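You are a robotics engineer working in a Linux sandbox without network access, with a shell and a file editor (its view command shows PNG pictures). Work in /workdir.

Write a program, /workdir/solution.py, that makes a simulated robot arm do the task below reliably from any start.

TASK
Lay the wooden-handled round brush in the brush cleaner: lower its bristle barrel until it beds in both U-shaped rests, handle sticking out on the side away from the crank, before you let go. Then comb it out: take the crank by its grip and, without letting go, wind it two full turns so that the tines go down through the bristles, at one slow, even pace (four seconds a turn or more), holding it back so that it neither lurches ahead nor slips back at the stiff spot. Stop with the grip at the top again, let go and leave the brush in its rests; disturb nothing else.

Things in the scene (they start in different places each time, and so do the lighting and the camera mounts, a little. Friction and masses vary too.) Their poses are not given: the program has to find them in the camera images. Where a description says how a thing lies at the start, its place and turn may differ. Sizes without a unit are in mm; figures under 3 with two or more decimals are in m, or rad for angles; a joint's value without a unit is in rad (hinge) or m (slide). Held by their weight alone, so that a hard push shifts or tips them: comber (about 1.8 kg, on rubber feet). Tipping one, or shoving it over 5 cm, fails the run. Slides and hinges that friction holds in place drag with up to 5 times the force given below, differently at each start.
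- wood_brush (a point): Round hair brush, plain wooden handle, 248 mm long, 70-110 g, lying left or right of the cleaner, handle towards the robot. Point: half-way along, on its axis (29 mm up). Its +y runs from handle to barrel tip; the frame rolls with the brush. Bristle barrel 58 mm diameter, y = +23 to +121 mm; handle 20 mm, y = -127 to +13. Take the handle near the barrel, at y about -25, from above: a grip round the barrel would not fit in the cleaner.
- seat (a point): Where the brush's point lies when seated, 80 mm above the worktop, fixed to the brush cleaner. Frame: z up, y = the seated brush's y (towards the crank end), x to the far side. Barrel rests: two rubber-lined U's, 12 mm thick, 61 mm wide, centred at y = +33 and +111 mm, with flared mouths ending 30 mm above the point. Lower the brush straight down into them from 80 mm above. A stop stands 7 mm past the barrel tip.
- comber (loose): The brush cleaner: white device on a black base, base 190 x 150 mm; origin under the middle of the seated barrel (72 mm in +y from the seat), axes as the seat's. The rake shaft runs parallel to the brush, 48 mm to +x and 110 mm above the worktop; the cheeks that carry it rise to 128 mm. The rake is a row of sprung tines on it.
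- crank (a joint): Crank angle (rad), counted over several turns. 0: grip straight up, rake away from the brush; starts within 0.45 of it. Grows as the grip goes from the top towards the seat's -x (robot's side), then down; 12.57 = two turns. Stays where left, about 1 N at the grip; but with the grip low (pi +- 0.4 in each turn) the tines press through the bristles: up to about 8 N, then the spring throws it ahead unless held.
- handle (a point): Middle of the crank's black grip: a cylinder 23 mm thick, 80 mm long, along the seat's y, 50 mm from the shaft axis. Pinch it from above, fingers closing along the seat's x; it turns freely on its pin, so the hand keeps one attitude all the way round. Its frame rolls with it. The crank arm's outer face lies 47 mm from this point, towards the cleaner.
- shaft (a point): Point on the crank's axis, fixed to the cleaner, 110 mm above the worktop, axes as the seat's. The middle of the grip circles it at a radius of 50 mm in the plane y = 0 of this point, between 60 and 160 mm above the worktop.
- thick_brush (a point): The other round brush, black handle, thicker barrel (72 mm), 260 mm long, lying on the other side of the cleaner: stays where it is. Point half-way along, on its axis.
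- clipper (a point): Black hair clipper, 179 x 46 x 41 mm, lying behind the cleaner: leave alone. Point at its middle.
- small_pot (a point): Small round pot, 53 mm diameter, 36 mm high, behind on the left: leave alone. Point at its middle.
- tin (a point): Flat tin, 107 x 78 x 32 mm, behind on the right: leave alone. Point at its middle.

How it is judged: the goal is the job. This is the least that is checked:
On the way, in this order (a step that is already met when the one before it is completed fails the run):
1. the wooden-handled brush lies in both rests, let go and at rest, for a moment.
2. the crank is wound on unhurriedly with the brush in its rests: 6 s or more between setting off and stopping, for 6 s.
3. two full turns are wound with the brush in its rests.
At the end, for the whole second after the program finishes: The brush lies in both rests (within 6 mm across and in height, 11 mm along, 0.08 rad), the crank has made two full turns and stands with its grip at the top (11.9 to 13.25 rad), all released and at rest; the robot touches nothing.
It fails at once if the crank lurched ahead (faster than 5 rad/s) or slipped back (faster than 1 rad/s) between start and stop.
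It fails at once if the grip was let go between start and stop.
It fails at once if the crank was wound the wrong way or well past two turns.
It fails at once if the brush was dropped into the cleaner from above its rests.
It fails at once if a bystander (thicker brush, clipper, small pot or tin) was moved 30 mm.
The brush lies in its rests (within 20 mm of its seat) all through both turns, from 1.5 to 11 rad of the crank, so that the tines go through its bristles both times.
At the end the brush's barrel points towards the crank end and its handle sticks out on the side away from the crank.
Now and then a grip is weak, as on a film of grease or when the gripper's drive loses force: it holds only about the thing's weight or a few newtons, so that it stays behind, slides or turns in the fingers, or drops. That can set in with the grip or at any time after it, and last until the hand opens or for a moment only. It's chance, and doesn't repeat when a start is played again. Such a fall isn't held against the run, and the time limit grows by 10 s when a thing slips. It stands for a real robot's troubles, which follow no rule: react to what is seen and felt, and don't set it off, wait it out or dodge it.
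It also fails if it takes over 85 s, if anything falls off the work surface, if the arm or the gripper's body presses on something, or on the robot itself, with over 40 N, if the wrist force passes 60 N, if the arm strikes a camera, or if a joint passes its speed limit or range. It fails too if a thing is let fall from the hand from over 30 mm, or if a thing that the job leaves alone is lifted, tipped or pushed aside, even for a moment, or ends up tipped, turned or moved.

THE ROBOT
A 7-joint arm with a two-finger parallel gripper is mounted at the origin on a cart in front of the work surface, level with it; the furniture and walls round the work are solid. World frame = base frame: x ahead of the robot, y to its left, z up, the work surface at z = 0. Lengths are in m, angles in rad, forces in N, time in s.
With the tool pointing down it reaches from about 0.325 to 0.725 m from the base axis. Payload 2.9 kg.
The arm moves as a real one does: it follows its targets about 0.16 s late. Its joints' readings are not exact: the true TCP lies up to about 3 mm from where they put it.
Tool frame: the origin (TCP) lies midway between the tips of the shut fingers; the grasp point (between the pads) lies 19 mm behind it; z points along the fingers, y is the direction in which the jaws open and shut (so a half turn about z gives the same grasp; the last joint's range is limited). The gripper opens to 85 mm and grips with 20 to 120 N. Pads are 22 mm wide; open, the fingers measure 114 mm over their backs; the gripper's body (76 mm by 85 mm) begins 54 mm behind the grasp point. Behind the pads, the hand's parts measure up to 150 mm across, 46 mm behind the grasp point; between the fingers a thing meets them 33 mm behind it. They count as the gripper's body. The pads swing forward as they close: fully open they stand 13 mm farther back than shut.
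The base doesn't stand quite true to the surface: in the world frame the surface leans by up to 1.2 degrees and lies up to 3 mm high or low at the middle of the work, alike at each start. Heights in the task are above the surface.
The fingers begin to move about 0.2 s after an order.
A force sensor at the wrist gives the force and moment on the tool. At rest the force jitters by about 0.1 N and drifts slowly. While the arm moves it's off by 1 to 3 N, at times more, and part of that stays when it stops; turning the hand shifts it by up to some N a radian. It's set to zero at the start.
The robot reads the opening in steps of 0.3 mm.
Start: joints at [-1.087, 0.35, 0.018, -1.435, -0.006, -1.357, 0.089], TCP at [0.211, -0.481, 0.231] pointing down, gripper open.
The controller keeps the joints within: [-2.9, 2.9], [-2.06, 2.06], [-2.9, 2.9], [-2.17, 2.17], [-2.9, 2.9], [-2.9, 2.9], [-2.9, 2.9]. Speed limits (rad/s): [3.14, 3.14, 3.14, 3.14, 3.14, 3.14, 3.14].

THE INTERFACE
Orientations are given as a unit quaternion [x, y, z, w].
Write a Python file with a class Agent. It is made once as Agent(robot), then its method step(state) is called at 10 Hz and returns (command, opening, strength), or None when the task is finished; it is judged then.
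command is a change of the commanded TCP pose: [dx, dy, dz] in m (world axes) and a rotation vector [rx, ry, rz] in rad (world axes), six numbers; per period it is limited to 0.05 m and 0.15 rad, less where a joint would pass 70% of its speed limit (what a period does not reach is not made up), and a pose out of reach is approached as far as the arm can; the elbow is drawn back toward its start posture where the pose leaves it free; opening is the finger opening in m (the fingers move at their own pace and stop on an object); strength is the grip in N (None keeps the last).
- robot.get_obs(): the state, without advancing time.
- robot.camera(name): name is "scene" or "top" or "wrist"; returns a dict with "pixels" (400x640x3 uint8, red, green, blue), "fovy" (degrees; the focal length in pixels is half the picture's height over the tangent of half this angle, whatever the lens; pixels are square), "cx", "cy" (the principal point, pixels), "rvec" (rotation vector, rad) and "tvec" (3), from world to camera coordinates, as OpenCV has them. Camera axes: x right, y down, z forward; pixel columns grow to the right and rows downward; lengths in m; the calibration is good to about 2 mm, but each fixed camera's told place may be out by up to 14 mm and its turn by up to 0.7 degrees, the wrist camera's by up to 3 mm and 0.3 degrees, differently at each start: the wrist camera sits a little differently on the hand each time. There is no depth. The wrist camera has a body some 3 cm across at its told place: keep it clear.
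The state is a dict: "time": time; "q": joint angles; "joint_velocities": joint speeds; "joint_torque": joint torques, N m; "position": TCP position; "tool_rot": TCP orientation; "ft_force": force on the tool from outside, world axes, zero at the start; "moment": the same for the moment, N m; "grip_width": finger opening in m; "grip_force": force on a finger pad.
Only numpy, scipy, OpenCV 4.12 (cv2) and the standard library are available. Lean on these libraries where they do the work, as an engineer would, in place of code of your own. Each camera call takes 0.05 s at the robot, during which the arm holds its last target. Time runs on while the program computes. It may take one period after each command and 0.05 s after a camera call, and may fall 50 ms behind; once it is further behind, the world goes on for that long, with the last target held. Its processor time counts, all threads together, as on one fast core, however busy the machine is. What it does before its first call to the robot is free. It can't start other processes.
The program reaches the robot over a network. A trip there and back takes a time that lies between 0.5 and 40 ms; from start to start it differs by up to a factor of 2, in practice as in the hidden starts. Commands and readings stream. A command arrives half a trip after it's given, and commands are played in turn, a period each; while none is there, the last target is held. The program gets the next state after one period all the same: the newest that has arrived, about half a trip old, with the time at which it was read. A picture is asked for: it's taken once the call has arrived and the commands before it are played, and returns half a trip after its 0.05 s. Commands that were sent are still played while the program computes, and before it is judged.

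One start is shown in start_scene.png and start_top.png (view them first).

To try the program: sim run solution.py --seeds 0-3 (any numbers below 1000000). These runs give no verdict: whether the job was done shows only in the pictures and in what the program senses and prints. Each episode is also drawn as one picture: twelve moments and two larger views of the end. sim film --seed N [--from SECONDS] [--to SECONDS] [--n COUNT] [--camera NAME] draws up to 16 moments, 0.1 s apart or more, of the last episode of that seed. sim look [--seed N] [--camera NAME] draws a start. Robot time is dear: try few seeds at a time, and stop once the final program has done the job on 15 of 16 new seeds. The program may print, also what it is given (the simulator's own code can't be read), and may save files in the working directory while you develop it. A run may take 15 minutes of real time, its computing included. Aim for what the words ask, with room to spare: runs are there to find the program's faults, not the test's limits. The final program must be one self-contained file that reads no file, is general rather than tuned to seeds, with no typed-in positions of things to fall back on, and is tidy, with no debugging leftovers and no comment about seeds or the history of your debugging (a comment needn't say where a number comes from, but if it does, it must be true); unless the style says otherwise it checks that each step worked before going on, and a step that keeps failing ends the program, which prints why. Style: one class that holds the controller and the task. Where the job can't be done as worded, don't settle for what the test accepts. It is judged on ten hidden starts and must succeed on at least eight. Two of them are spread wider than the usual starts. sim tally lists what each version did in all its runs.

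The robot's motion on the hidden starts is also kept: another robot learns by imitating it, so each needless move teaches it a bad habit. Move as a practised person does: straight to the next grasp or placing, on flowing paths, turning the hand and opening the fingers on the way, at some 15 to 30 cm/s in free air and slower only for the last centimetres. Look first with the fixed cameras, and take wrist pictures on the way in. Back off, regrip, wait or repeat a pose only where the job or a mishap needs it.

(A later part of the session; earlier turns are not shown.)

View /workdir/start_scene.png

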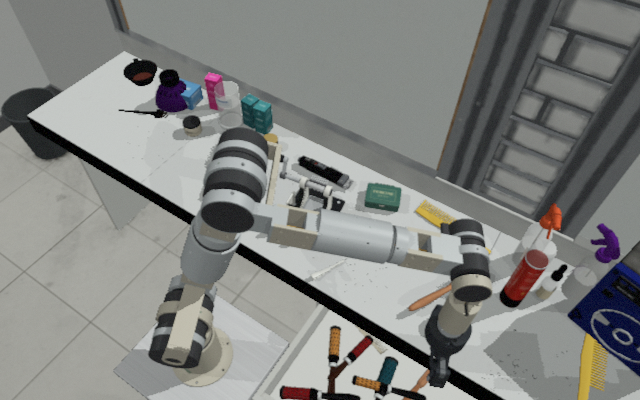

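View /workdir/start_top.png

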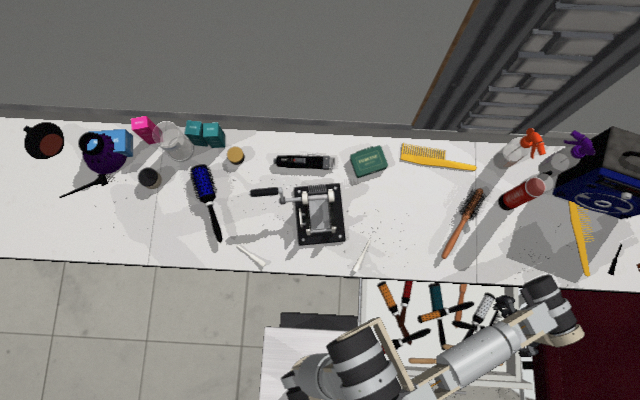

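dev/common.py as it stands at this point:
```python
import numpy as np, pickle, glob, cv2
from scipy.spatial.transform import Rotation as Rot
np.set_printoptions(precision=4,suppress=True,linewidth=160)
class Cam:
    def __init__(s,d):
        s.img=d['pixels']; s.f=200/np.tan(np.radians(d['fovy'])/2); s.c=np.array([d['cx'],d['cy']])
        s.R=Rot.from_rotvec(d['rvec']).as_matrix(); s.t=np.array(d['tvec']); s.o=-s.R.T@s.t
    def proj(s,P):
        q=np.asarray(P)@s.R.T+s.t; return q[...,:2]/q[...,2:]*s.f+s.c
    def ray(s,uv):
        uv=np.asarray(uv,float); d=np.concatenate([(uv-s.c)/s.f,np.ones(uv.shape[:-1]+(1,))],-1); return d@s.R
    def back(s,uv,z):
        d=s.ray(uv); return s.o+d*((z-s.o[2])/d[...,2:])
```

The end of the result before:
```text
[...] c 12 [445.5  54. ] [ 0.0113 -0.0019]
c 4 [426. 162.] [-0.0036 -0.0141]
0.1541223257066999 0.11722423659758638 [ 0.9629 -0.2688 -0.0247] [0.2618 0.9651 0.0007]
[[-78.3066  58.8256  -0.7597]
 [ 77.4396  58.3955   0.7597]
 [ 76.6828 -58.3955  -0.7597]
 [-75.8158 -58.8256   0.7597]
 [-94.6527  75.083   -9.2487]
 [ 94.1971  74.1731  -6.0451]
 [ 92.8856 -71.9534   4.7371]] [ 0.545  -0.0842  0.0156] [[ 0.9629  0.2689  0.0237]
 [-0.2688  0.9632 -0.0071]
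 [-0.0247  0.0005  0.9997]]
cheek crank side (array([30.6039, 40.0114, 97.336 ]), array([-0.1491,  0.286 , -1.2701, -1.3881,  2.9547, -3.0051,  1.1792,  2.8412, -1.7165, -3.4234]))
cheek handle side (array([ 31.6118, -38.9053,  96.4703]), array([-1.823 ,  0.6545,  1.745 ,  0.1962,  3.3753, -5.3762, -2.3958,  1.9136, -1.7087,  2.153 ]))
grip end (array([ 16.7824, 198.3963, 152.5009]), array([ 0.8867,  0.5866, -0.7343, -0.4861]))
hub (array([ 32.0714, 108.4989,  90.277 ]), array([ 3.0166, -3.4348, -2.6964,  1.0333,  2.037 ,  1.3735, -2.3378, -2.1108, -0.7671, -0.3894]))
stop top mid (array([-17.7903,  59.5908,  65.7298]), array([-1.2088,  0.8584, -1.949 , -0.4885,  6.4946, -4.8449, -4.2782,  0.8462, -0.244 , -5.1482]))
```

```bash
cd /workdir/dev; python3 -c "
from common import *
log,pics=pickle.load(open('data/p1.pkl','rb'))
C=[Cam(p) for s,p in pics[1:]]
def z(i,x0,y0,x1,y1,k=3):
    im=C[i].img[y0:y1,x0:x1,::-1]; im=(255*(im/255.)**0.6).astype(np.uint8)
    return cv2.resize(im,None,fx=k,fy=k,interpolation=cv2.INTER_CUBIC)
cv2.imwrite('/tmp/z.png',np.vstack([np.hstack([z(7,160,30,480,330),z(11,160,100,480,400)]),np.hstack([z(12,130,20,450,320),z(3,320,100,640,400)])]))
"
```

View /tmp/z.png

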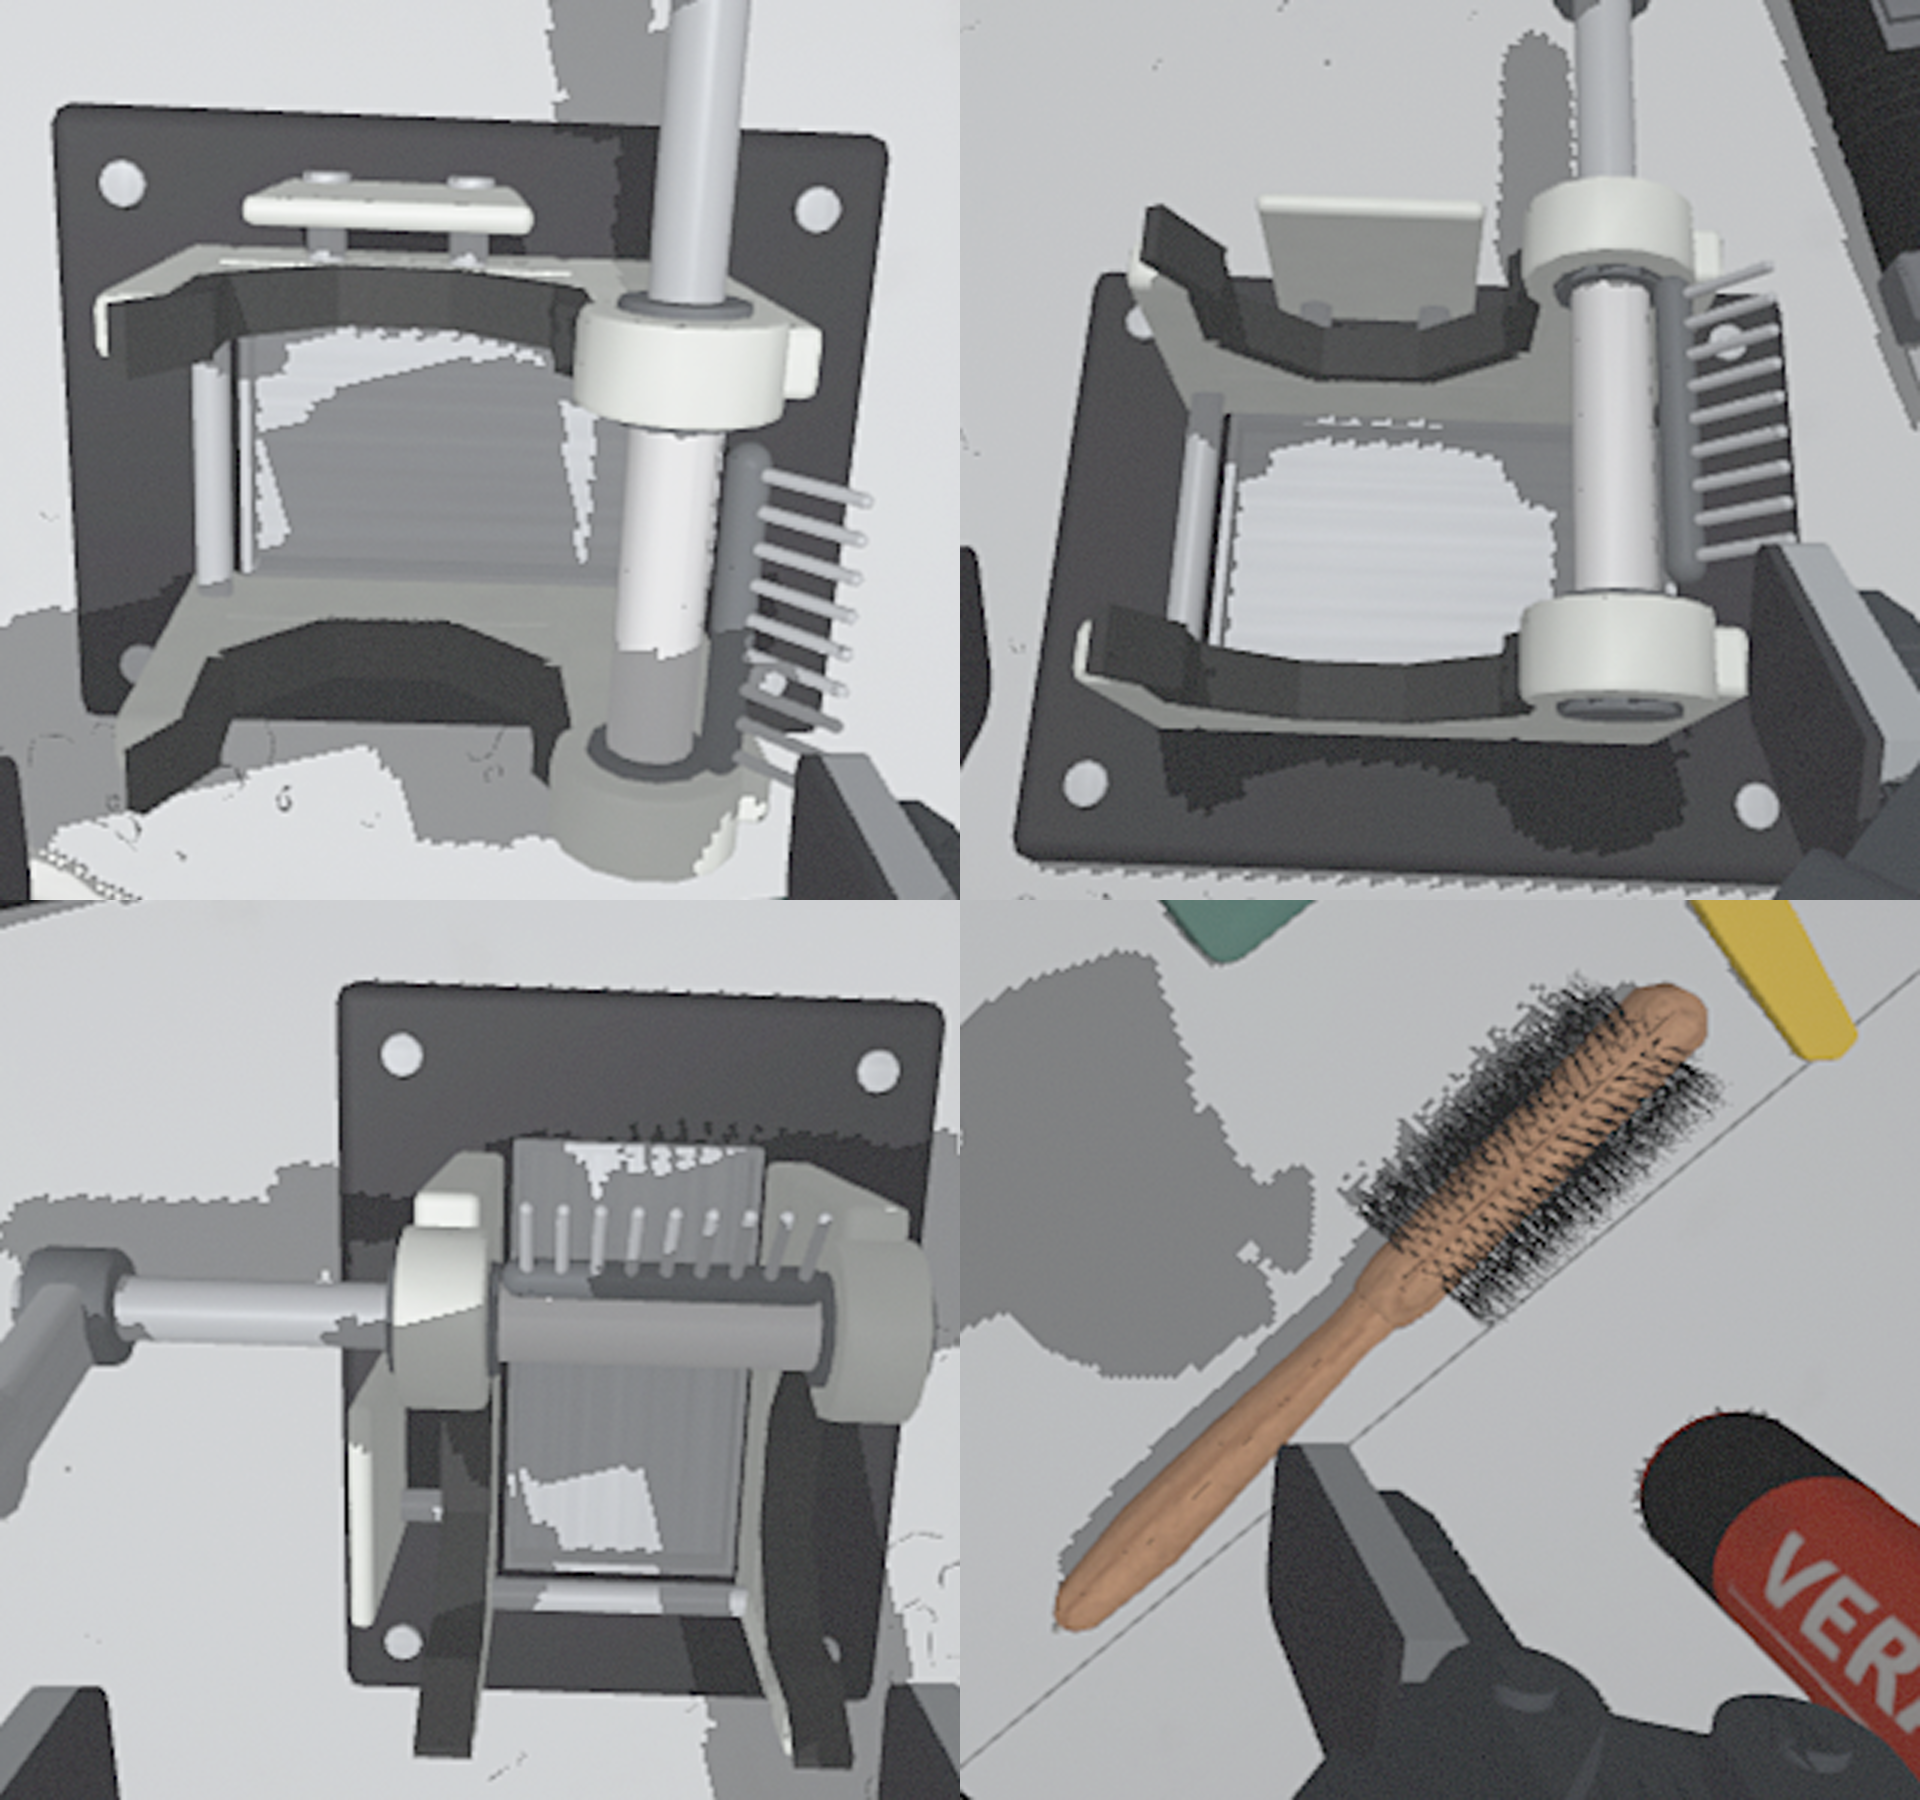

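```bash
cd /workdir/dev; cat > calib.py <<'E'
from common import *
from scipy.optimize import least_squares
import copy
log,pics=pickle.load(open('data/p1.pkl','rb'))
C=[Cam(p) for s,p in pics[1:]]
d,o,R=pickle.load(open('data/ba.pkl','rb'))
names=dict(bx=18,zt=13,zb=4,sx=77,sy=58.5,sz=15,sr=4.5,r1=6,r2=7.5,rb=17,hy=8,k1=0,hx=95,hyy=75,sty=59,stz=80,stw=23)
def model(m,eye):
    P=[];N=[];S=[];L=[]
    def add(p,n,s,l): P.append(p);N.append(np.broadcast_to(n,p.shape));S.append(np.full(len(p),s));L.extend([l]*len(p))
    for ax,sg in((0,1),(0,-1),(1,1),(1,-1)):
        h=[m['hx'],m['hyy']]; t=np.linspace(-1,1,24)*([95,75][1-ax]-8); p=np.zeros((24,3)); p[:,ax]=sg*h[ax]; p[:,1-ax]=t; p[:,0]+=m['bx']
        p[:,2]=m['zb'] if sg*(eye[ax]-p[0,ax])>0 else m['zt']; n=np.zeros(3); n[ax]=sg; add(p,n,1,'base')
    a=np.arange(8)*np.pi/4; n=np.c_[np.cos(a),np.sin(a),0*a]
    for i in(1,-1):
        for j in(1,-1): add(np.array([m['bx']+i*m['sx'],j*m['sy'],m['sz']])+m['sr']*n,n,-1,'screw')
    def cyl(x,z,r,ys,s,l):
        v=np.array([eye[0]-x,eye[2]-z]); D=np.linalg.norm(v); v/=D
        for sg in(1,-1):
            n=v*r/D+sg*np.array([v[1],-v[0]])*np.sqrt(1-(r/D)**2); n=np.array([n[0],0,n[1]])
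            add(np.c_[0*ys+x,ys,0*ys+z]+r*n,n,s,l)
    cyl(48,110,m['r1'],np.linspace(55,95,10),0,'shaft'); cyl(48,110,m['r2'],np.linspace(-25,25,10),0,'roll')
    for j in(1,-1):
        cyl(48,110,m['rb'],j*39+np.linspace(-4,4,3),0,'boss')
        for sg in(1,-1):
            if sg*(eye[1]-(j*39+sg*8))<0:
                a=np.linspace(-.8,.8,8); add(np.c_[48+m['rb']*np.sin(a),0*a+j*39+sg*m['hy'],110+m['rb']*np.cos(a)],[0,sg,0],0,'bossface')
    return np.vstack(P),np.vstack(N),np.concatenate(S),np.array(L)
views=[4,5,6,7,8,9,10,11,12,13]
o0=o-R@np.array([.018,0,.015])
def pose(x): return Rot.from_rotvec(x[:3]).as_matrix()@R, o0+x[3:]
def pr(c,x,P,k1):
    Rr,t=pose(x); q=(P/1000@Rr.T+t)@c.R.T+c.t; q=q[:,:2]/q[:,2:]; q=q*(1+k1*(q**2).sum(1,keepdims=True)); return q*c.f+c.c
X=np.zeros((len(views),6)); m=dict(names); free=[k for k in names if k not in('hx','hyy','sty','stz','stw')]
for reach in (9,6,4,3,2,2):
    ob=[]
    for vi,i in enumerate(views):
        c=C[i]; Rr,t=pose(X[vi]); eye=(c.o-t)@Rr*1000; P,N,S,L=model(m,eye)
        uv=pr(c,X[vi],P,m['k1']); n=pr(c,X[vi],P+N*.1,m['k1'])-uv; n/=np.linalg.norm(n,axis=1,keepdims=True)
        s=np.arange(-reach-1.5,reach+1.6,.5); g=c.img.astype(np.float32).mean(2)
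        pts=(uv[:,None]+s[None,:,None]*n[:,None]).astype(np.float32); pf=cv2.remap(g,pts[...,0],pts[...,1],cv2.INTER_LINEAR,borderMode=cv2.BORDER_REPLICATE)
        gr=pf[:,4:]-pf[:,:-4]; gr=np.where(S[:,None]==0,abs(gr),gr*S[:,None]); k=gr[:,1:-1].argmax(1)+1; r=np.arange(len(k))
        a,b,e=gr[r,k-1],gr[r,k],gr[r,k+1]; off=s[k+2]+.5*np.clip(.5*(a-e)/(a-2*b+e-1e-6),-1,1)
        ok=(b>22)&(b>=a)&(b>=e)&(uv[:,0]>3)&(uv[:,0]<636)&(uv[:,1]>3)&(uv[:,1]<396)
        ob.append((eye,ok,uv+n*off[:,None],n))
    def res(x):
        mm=dict(m); mm.update(zip(free,x[:len(free)])); XX=x[len(free):].reshape(-1,6); out=[]
        for vi,i in enumerate(views):
            eye,ok,q,n=ob[vi]; P=model(mm,eye)[0]
            if len(P)!=len(q): P=model(m,eye)[0]
            out.append(((pr(C[i],XX[vi],P,mm['k1'])-q)*n).sum(1)[ok]); out.append((XX[vi]-XX.mean(0))/np.r_[[.01]*3,[.004]*3])
        return np.concatenate(out)
    r=least_squares(res,np.r_[[m[k] for k in free],X.ravel()],loss='cauchy',f_scale=max(.4,reach/6),x_scale='jac',max_nfev=25)
    m.update(zip(free,r.x[:len(free)])); X=r.x[len(free):].reshape(-1,6); print(reach,np.median(abs(r.fun)),{k:round(float(m[k]),3) for k in free})
ims=[]
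for vi,i in enumerate(views):
    Rr,t=pose(X[vi]); print(i,t,Rr[:,2],np.degrees(np.arctan2(Rr[1,0],Rr[0,0])))
    im=cv2.resize(C[i].img[:,:,::-1],None,fx=2,fy=2); eye,ok,q,n=ob[vi]
    for p,k in zip(pr(C[i],X[vi],model(m,eye)[0],m['k1']),ok): cv2.circle(im,tuple(np.round(p*2+.5).astype(int)),1,(0,255,0) if k else (0,0,255),-1)
    ims.append(im[:,200:1000])
cv2.imwrite('/tmp/z.png',np.vstack([np.hstack([ims[0],ims[3]]),np.hstack([ims[5],ims[8]])]))
pickle.dump({i:pose(X[vi]) for vi,i in enumerate(views)},open('data/poses.pkl','wb'))
E
python3 calib.py
```

View /tmp/z.png

```text
9 0.3041299879681448 {'bx': 15.277, 'zt': 11.702, 'zb': 7.172, 'sx': 78.356, 'sy': 58.04, 'sz': 17.076, 'sr': 4.512, 'r1': 6.083, 'r2': 7.483, 'rb': 16.975, 'hy': 7.856, 'k1': 0.02}
6 0.19857302426388368 {'bx': 15.564, 'zt': 11.331, 'zb': 7.144, 'sx': 78.321, 'sy': 58.1, 'sz': 16.599, 'sr': 4.911, 'r1': 6.046, 'r2': 7.302, 'rb': 16.892, 'hy': 7.535, 'k1': 0.009}
4 0.1911723374788457 {'bx': 15.519, 'zt': 11.302, 'zb': 7.297, 'sx': 78.307, 'sy': 58.124, 'sz': 16.68, 'sr': 4.912, 'r1': 6.052, 'r2': 7.248, 'rb': 16.884, 'hy': 7.489, 'k1': 0.002}
3 0.18084503303051774 {'bx': 15.484, 'zt': 11.282, 'zb': 7.526, 'sx': 78.289, 'sy': 58.131, 'sz': 16.677, 'sr': 4.913, 'r1': 6.051, 'r2': 7.232, 'rb': 16.882, 'hy': 7.447, 'k1': 0.0}
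2 0.15855819269104843 {'bx': 15.466, 'zt': 11.289, 'zb': 7.535, 'sx': 78.274, 'sy': 58.143, 'sz': 16.714, 'sr': 4.91, 'r1': 6.061, 'r2': 7.201, 'rb': 16.868, 'hy': 7.448, 'k1': -0.001}
2 0.16174552065180944 {'bx': 15.474, 'zt': 11.273, 'zb': 7.376, 'sx': 78.277, 'sy': 58.145, 'sz': 16.666, 'sr': 4.909, 'r1': 6.057, 'r2': 7.196, 'rb': 16.863, 'hy': 7.447, 'k1': -0.001}
4 [ 0.5299 -0.0821 -0.0026] [0.0141 0.0024 0.9999] -15.953870417198072
5 [ 0.5289 -0.082  -0.0031] [0.016  0.0052 0.9999] -15.972356301792464
6 [ 0.5302 -0.0829 -0.0024] [ 0.0132 -0.0013  0.9999] -16.03584102771974
7 [ 0.5293 -0.0827 -0.0028] [0.0157 0.0058 0.9999] -16.026887584867413
8 [ 0.5272 -0.082  -0.0035] [0.0152 0.0073 0.9999] -15.942737546207788
9 [ 0.5273 -0.0823 -0.0033] [0.0171 0.0108 0.9998] -15.974317878589957
10 [ 0.529  -0.084  -0.0016] [0.0136 0.006  0.9999] -16.153947571711235
11 [ 0.5309 -0.0829 -0.0032] [0.0137 0.0058 0.9999] -15.802137291910217
12 [ 0.5263 -0.0787 -0.0027] [0.0102 0.0029 0.9999] -15.934046526348519
13 [ 0.5301 -0.0761 -0.0021] [0.0054 0.0035 1.    ] -16.01547200692653
```

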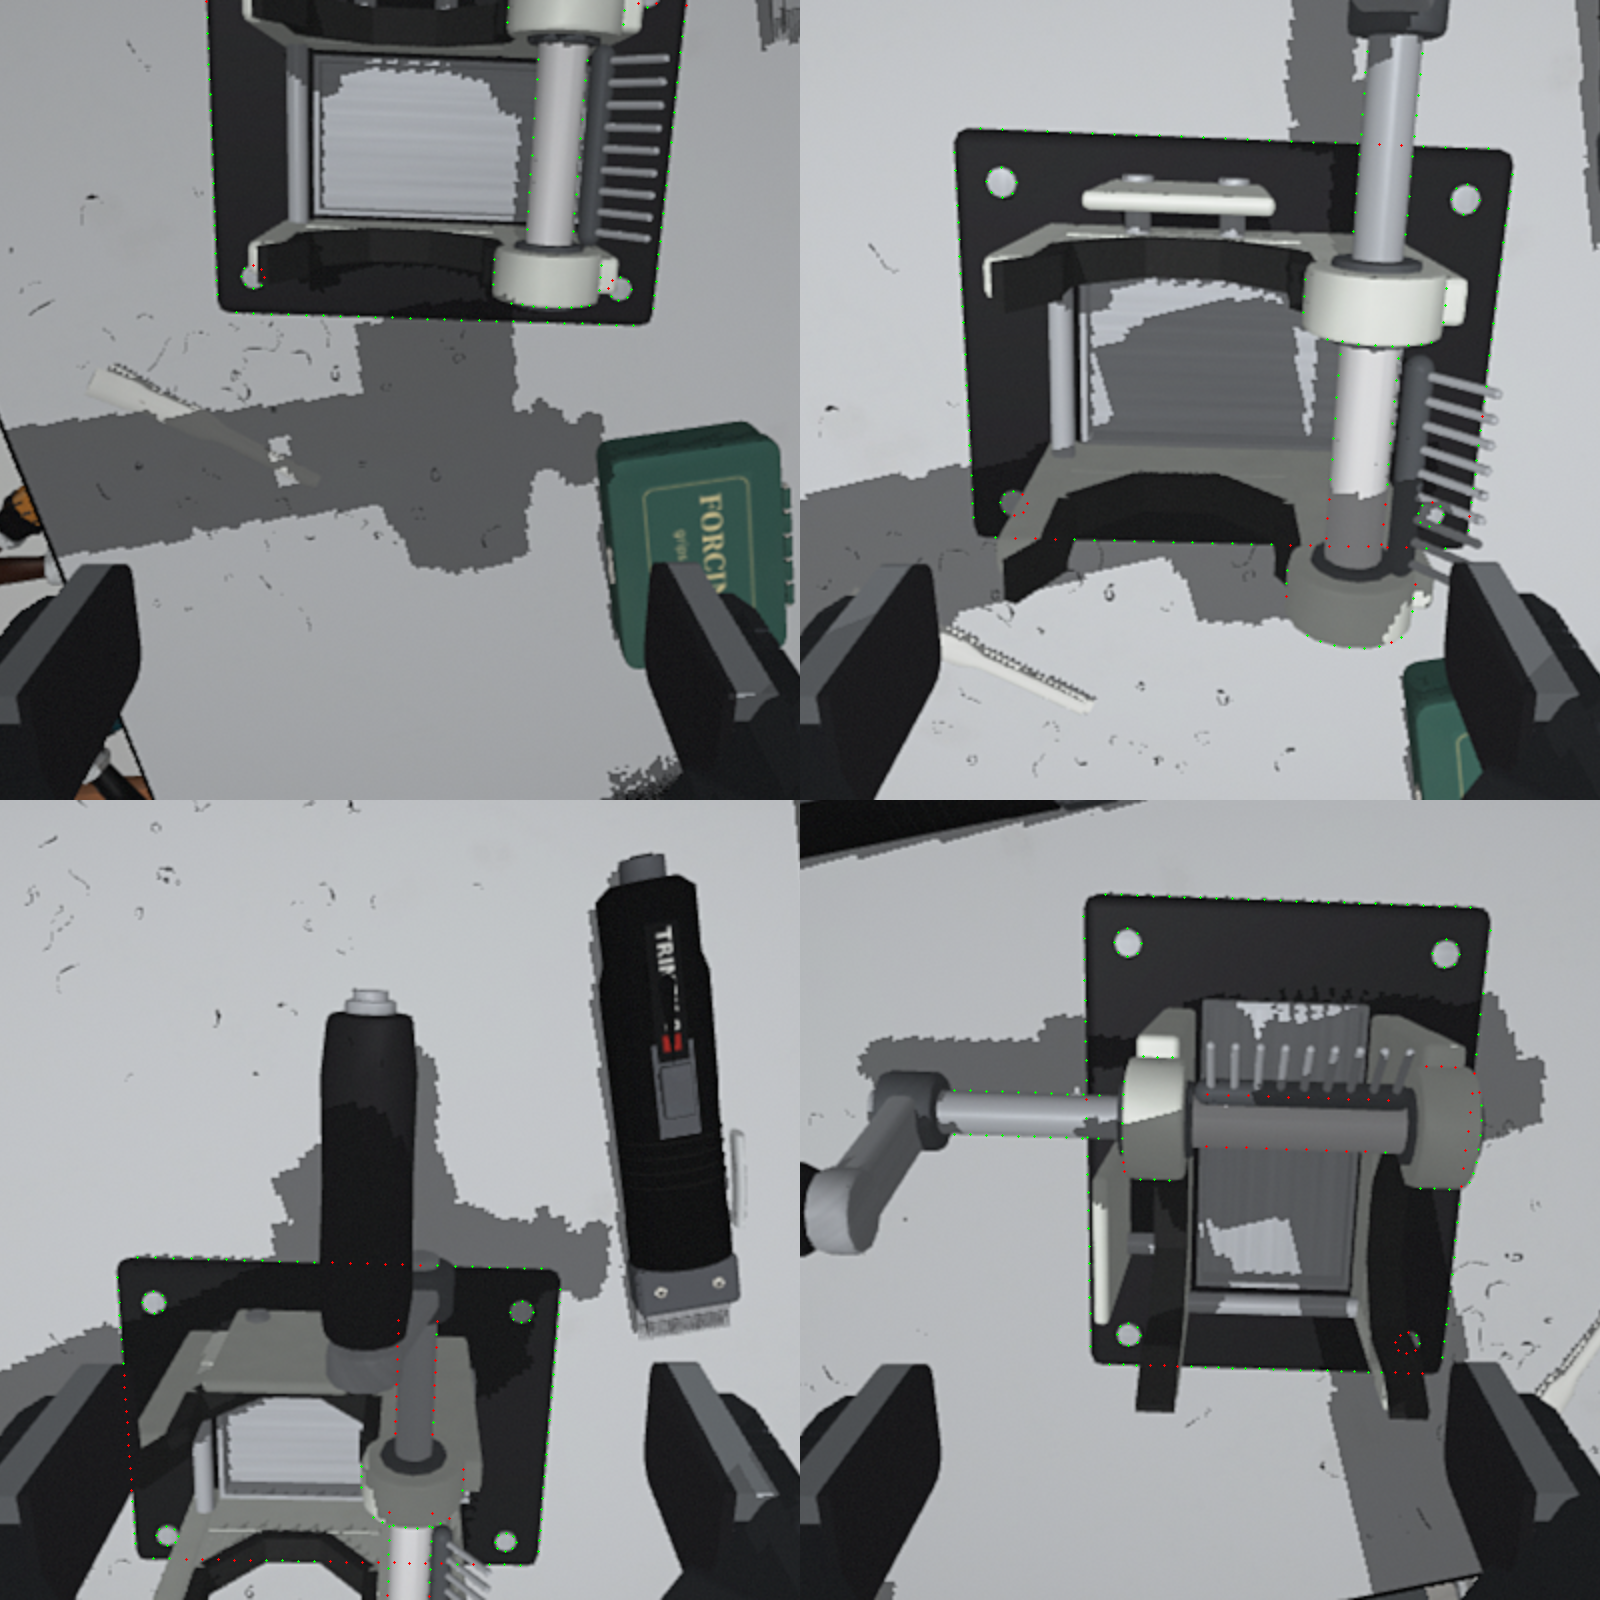

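```bash
cd /workdir/dev; cat > m2.py <<'E'
from common import *
from scipy.optimize import least_squares
log,pics=pickle.load(open('data/p1.pkl','rb'))
C=[Cam(p) for s,p in pics[1:]]; poses=pickle.load(open('data/poses.pkl','rb'))
# rectify onto planes
th=0.33
def rect(i,z,x0,x1,y0,y1,k=5):
    R,t=poses[i]; X,Y=np.meshgrid(np.arange(x0,x1,1/k),np.arange(y0,y1,1/k),indexing='ij')
    uv=C[i].proj(np.stack([X,Y,0*X+z],-1)/1000@R.T+t).astype(np.float32)
    im=cv2.remap(C[i].img,uv[...,0],uv[...,1],cv2.INTER_CUBIC)[:,:,::-1]; im=(255*(im/255.)**.6).astype(np.uint8).copy()
    for y in range(y0,y1,10): cv2.line(im,((y-y0)*k,0),((y-y0)*k,12),(0,0,255)); cv2.putText(im,str(y),((y-y0)*k,24),0,.4,(0,0,255))
    for x in range(x0,x1,10): cv2.line(im,(0,(x-x0)*k),(12,(x-x0)*k),(0,0,255)); cv2.putText(im,str(x),(14,(x-x0)*k),0,.4,(0,0,255))
    return im
a=np.vstack([rect(i,157.5,10,60,90,220,8) for i in (8,9,12)])
cv2.imwrite('/tmp/z.png',a)
# brush
def wood(im):
    im=im.astype(np.float32); r,g,b=im[...,0],im[...,1],im[...,2]
    return (r>1.25*g)&(r<1.9*g)&(g>1.15*b)&(r>30)
for i in (1,2,3): 
    im=C[i].img; m=wood(im); print(np.percentile(im[m][:,0]/im[m][:,1],[5,50,95]),np.percentile(im[m][:,1]/np.maximum(im[m][:,2],1),[5,50,95]))
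def tri(ob):
    f=lambda p:np.concatenate([C[i].proj(p)-uv for i,uv in ob.items()])
    s=least_squares(f,[0.55,-.4,.03]); return s.x,s.fun
e,_=tri({0:(62,94),1:(299,289),2:(298,376),3:(354,341)}); print(e,_)
for z in (0.029,0.025): print(C[3].back([566,131],z),C[3].back([354,341],z),np.linalg.norm(C[3].back([566,131],z)-C[3].back([354,341],z)))
A=C[3].back([354,341],e[2]);B=C[3].back([566,131],e[2]); u=(B-A)/np.linalg.norm(B-A); v=np.array([-u[1],u[0],0])
out=[]
for i in (1,2,3):
    k=5; X,Y=np.meshgrid(np.arange(-40,40,1/k),np.arange(-140,140,1/k),indexing='ij')
    uv=C[i].proj(A+(Y[...,None]+127)/1000*u+X[...,None]/1000*v).astype(np.float32)
    im=cv2.remap(C[i].img,uv[...,0],uv[...,1],cv2.INTER_CUBIC)[:,:,::-1].copy()
    for y in range(-140,140,10): cv2.line(im,((y+140)*k,0),((y+140)*k,12),(0,0,255)); cv2.putText(im,str(y),((y+140)*k,24),0,.4,(0,0,255))
    out.append(im)
    m=wood(im[:,:,::-1]); print([(y,int(m[:,(y+140)*k].sum())/k) for y in range(-130,130,10)])
cv2.imwrite('/tmp/z2.png',np.vstack(out))
st=pics[2][0]; R=Rot.from_quat(st['tool_rot']).as_matrix(); c=C[1]
for uv,y in (((165.5,282.5),-.04275),((425.5,281.5),.04275),((169.5,322),-.04275),((422.5,322),.04275),((139,282.5),-.0500),((451,281.5),.0500)):
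    o=(c.o-st['position'])@R; d=c.ray(uv)@R; print(uv,(o+d*(y-o[1])/d[1])*1000)
cv2.imwrite('/tmp/z3.png',cv2.resize((255*(c.img[260:400,60:540,::-1]/255.)**.6).astype(np.uint8),None,fx=4,fy=4,interpolation=cv2.INTER_NEAREST))
E
python3 m2.py
```

View /tmp/z.png

View /tmp/z2.png

View /tmp/z3.png

```text
[1.3913 1.4737 1.6026] [1.28   1.4    2.3333]
[1.3889 1.4528 1.5208] [1.2857 1.3714 1.451 ]
[1.254  1.4571 1.5909] [1.3058 1.4615 4.    ]
[ 0.4018 -0.4552  0.035 ] [ 0.2545 -0.9162  0.6593 -0.5124 -1.5767 -0.3598 -0.2195  1.4517]
[ 0.6593 -0.4359  0.029 ] [ 0.4005 -0.4576  0.029 ] 0.25974137198081126
[ 0.6605 -0.4379  0.025 ] [ 0.3987 -0.4599  0.025 ] 0.26267517497968146
[(-130, 0.0), (-120, 15.4), (-110, 17.6), (-100, 19.2), (-90, 21.0), (-80, 21.6), (-70, 21.0), (-60, 20.0), (-50, 19.4), (-40, 18.4), (-30, 17.2), (-20, 16.2), (-10, 14.6), (0, 14.0), (10, 16.4), (20, 21.6), (30, 21.0), (40, 21.4), (50, 18.6), (60, 20.8), (70, 22.2), (80, 16.6), (90, 0.0), (100, 0.0), (110, 0.0), (120, 0.0)]
[(-130, 0.0), (-120, 15.6), (-110, 17.6), (-100, 19.6), (-90, 21.2), (-80, 21.8), (-70, 21.0), (-60, 20.6), (-50, 19.8), (-40, 18.6), (-30, 17.4), (-20, 16.2), (-10, 14.8), (0, 14.2), (10, 17.2), (20, 21.8), (30, 15.6), (40, 22.0), (50, 20.6), (60, 19.0), (70, 0.0), (80, 0.0), (90, 0.0), (100, 0.0), (110, 0.0), (120, 0.0)]
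[(-130, 0.0), (-120, 16.6), (-110, 20.0), (-100, 21.6), (-90, 23.8), (-80, 24.0), (-70, 23.4), (-60, 22.4), (-50, 21.8), (-40, 20.2), (-30, 19.2), (-20, 18.0), (-10, 17.2), (0, 16.0), (10, 18.2), (20, 24.2), (30, 22.0), (40, 25.0), (50, 21.4), (60, 22.2), (70, 22.2), (80, 24.2), (90, 22.8), (100, 22.4), (110, 24.6), (120, 23.2)]
(165.5, 282.5) [  3.5452 -42.75    -8.8405]
(425.5, 281.5) [  8.8199  42.75   -17.9782]
(169.5, 322) [-11.4897 -42.75    -9.3466]
(422.5, 322) [ -5.5982  42.75   -18.3416]
(139, 282.5) [  5.5671 -50.     -12.6099]
(451, 281.5) [ 10.0518  50.     -20.2822]
```

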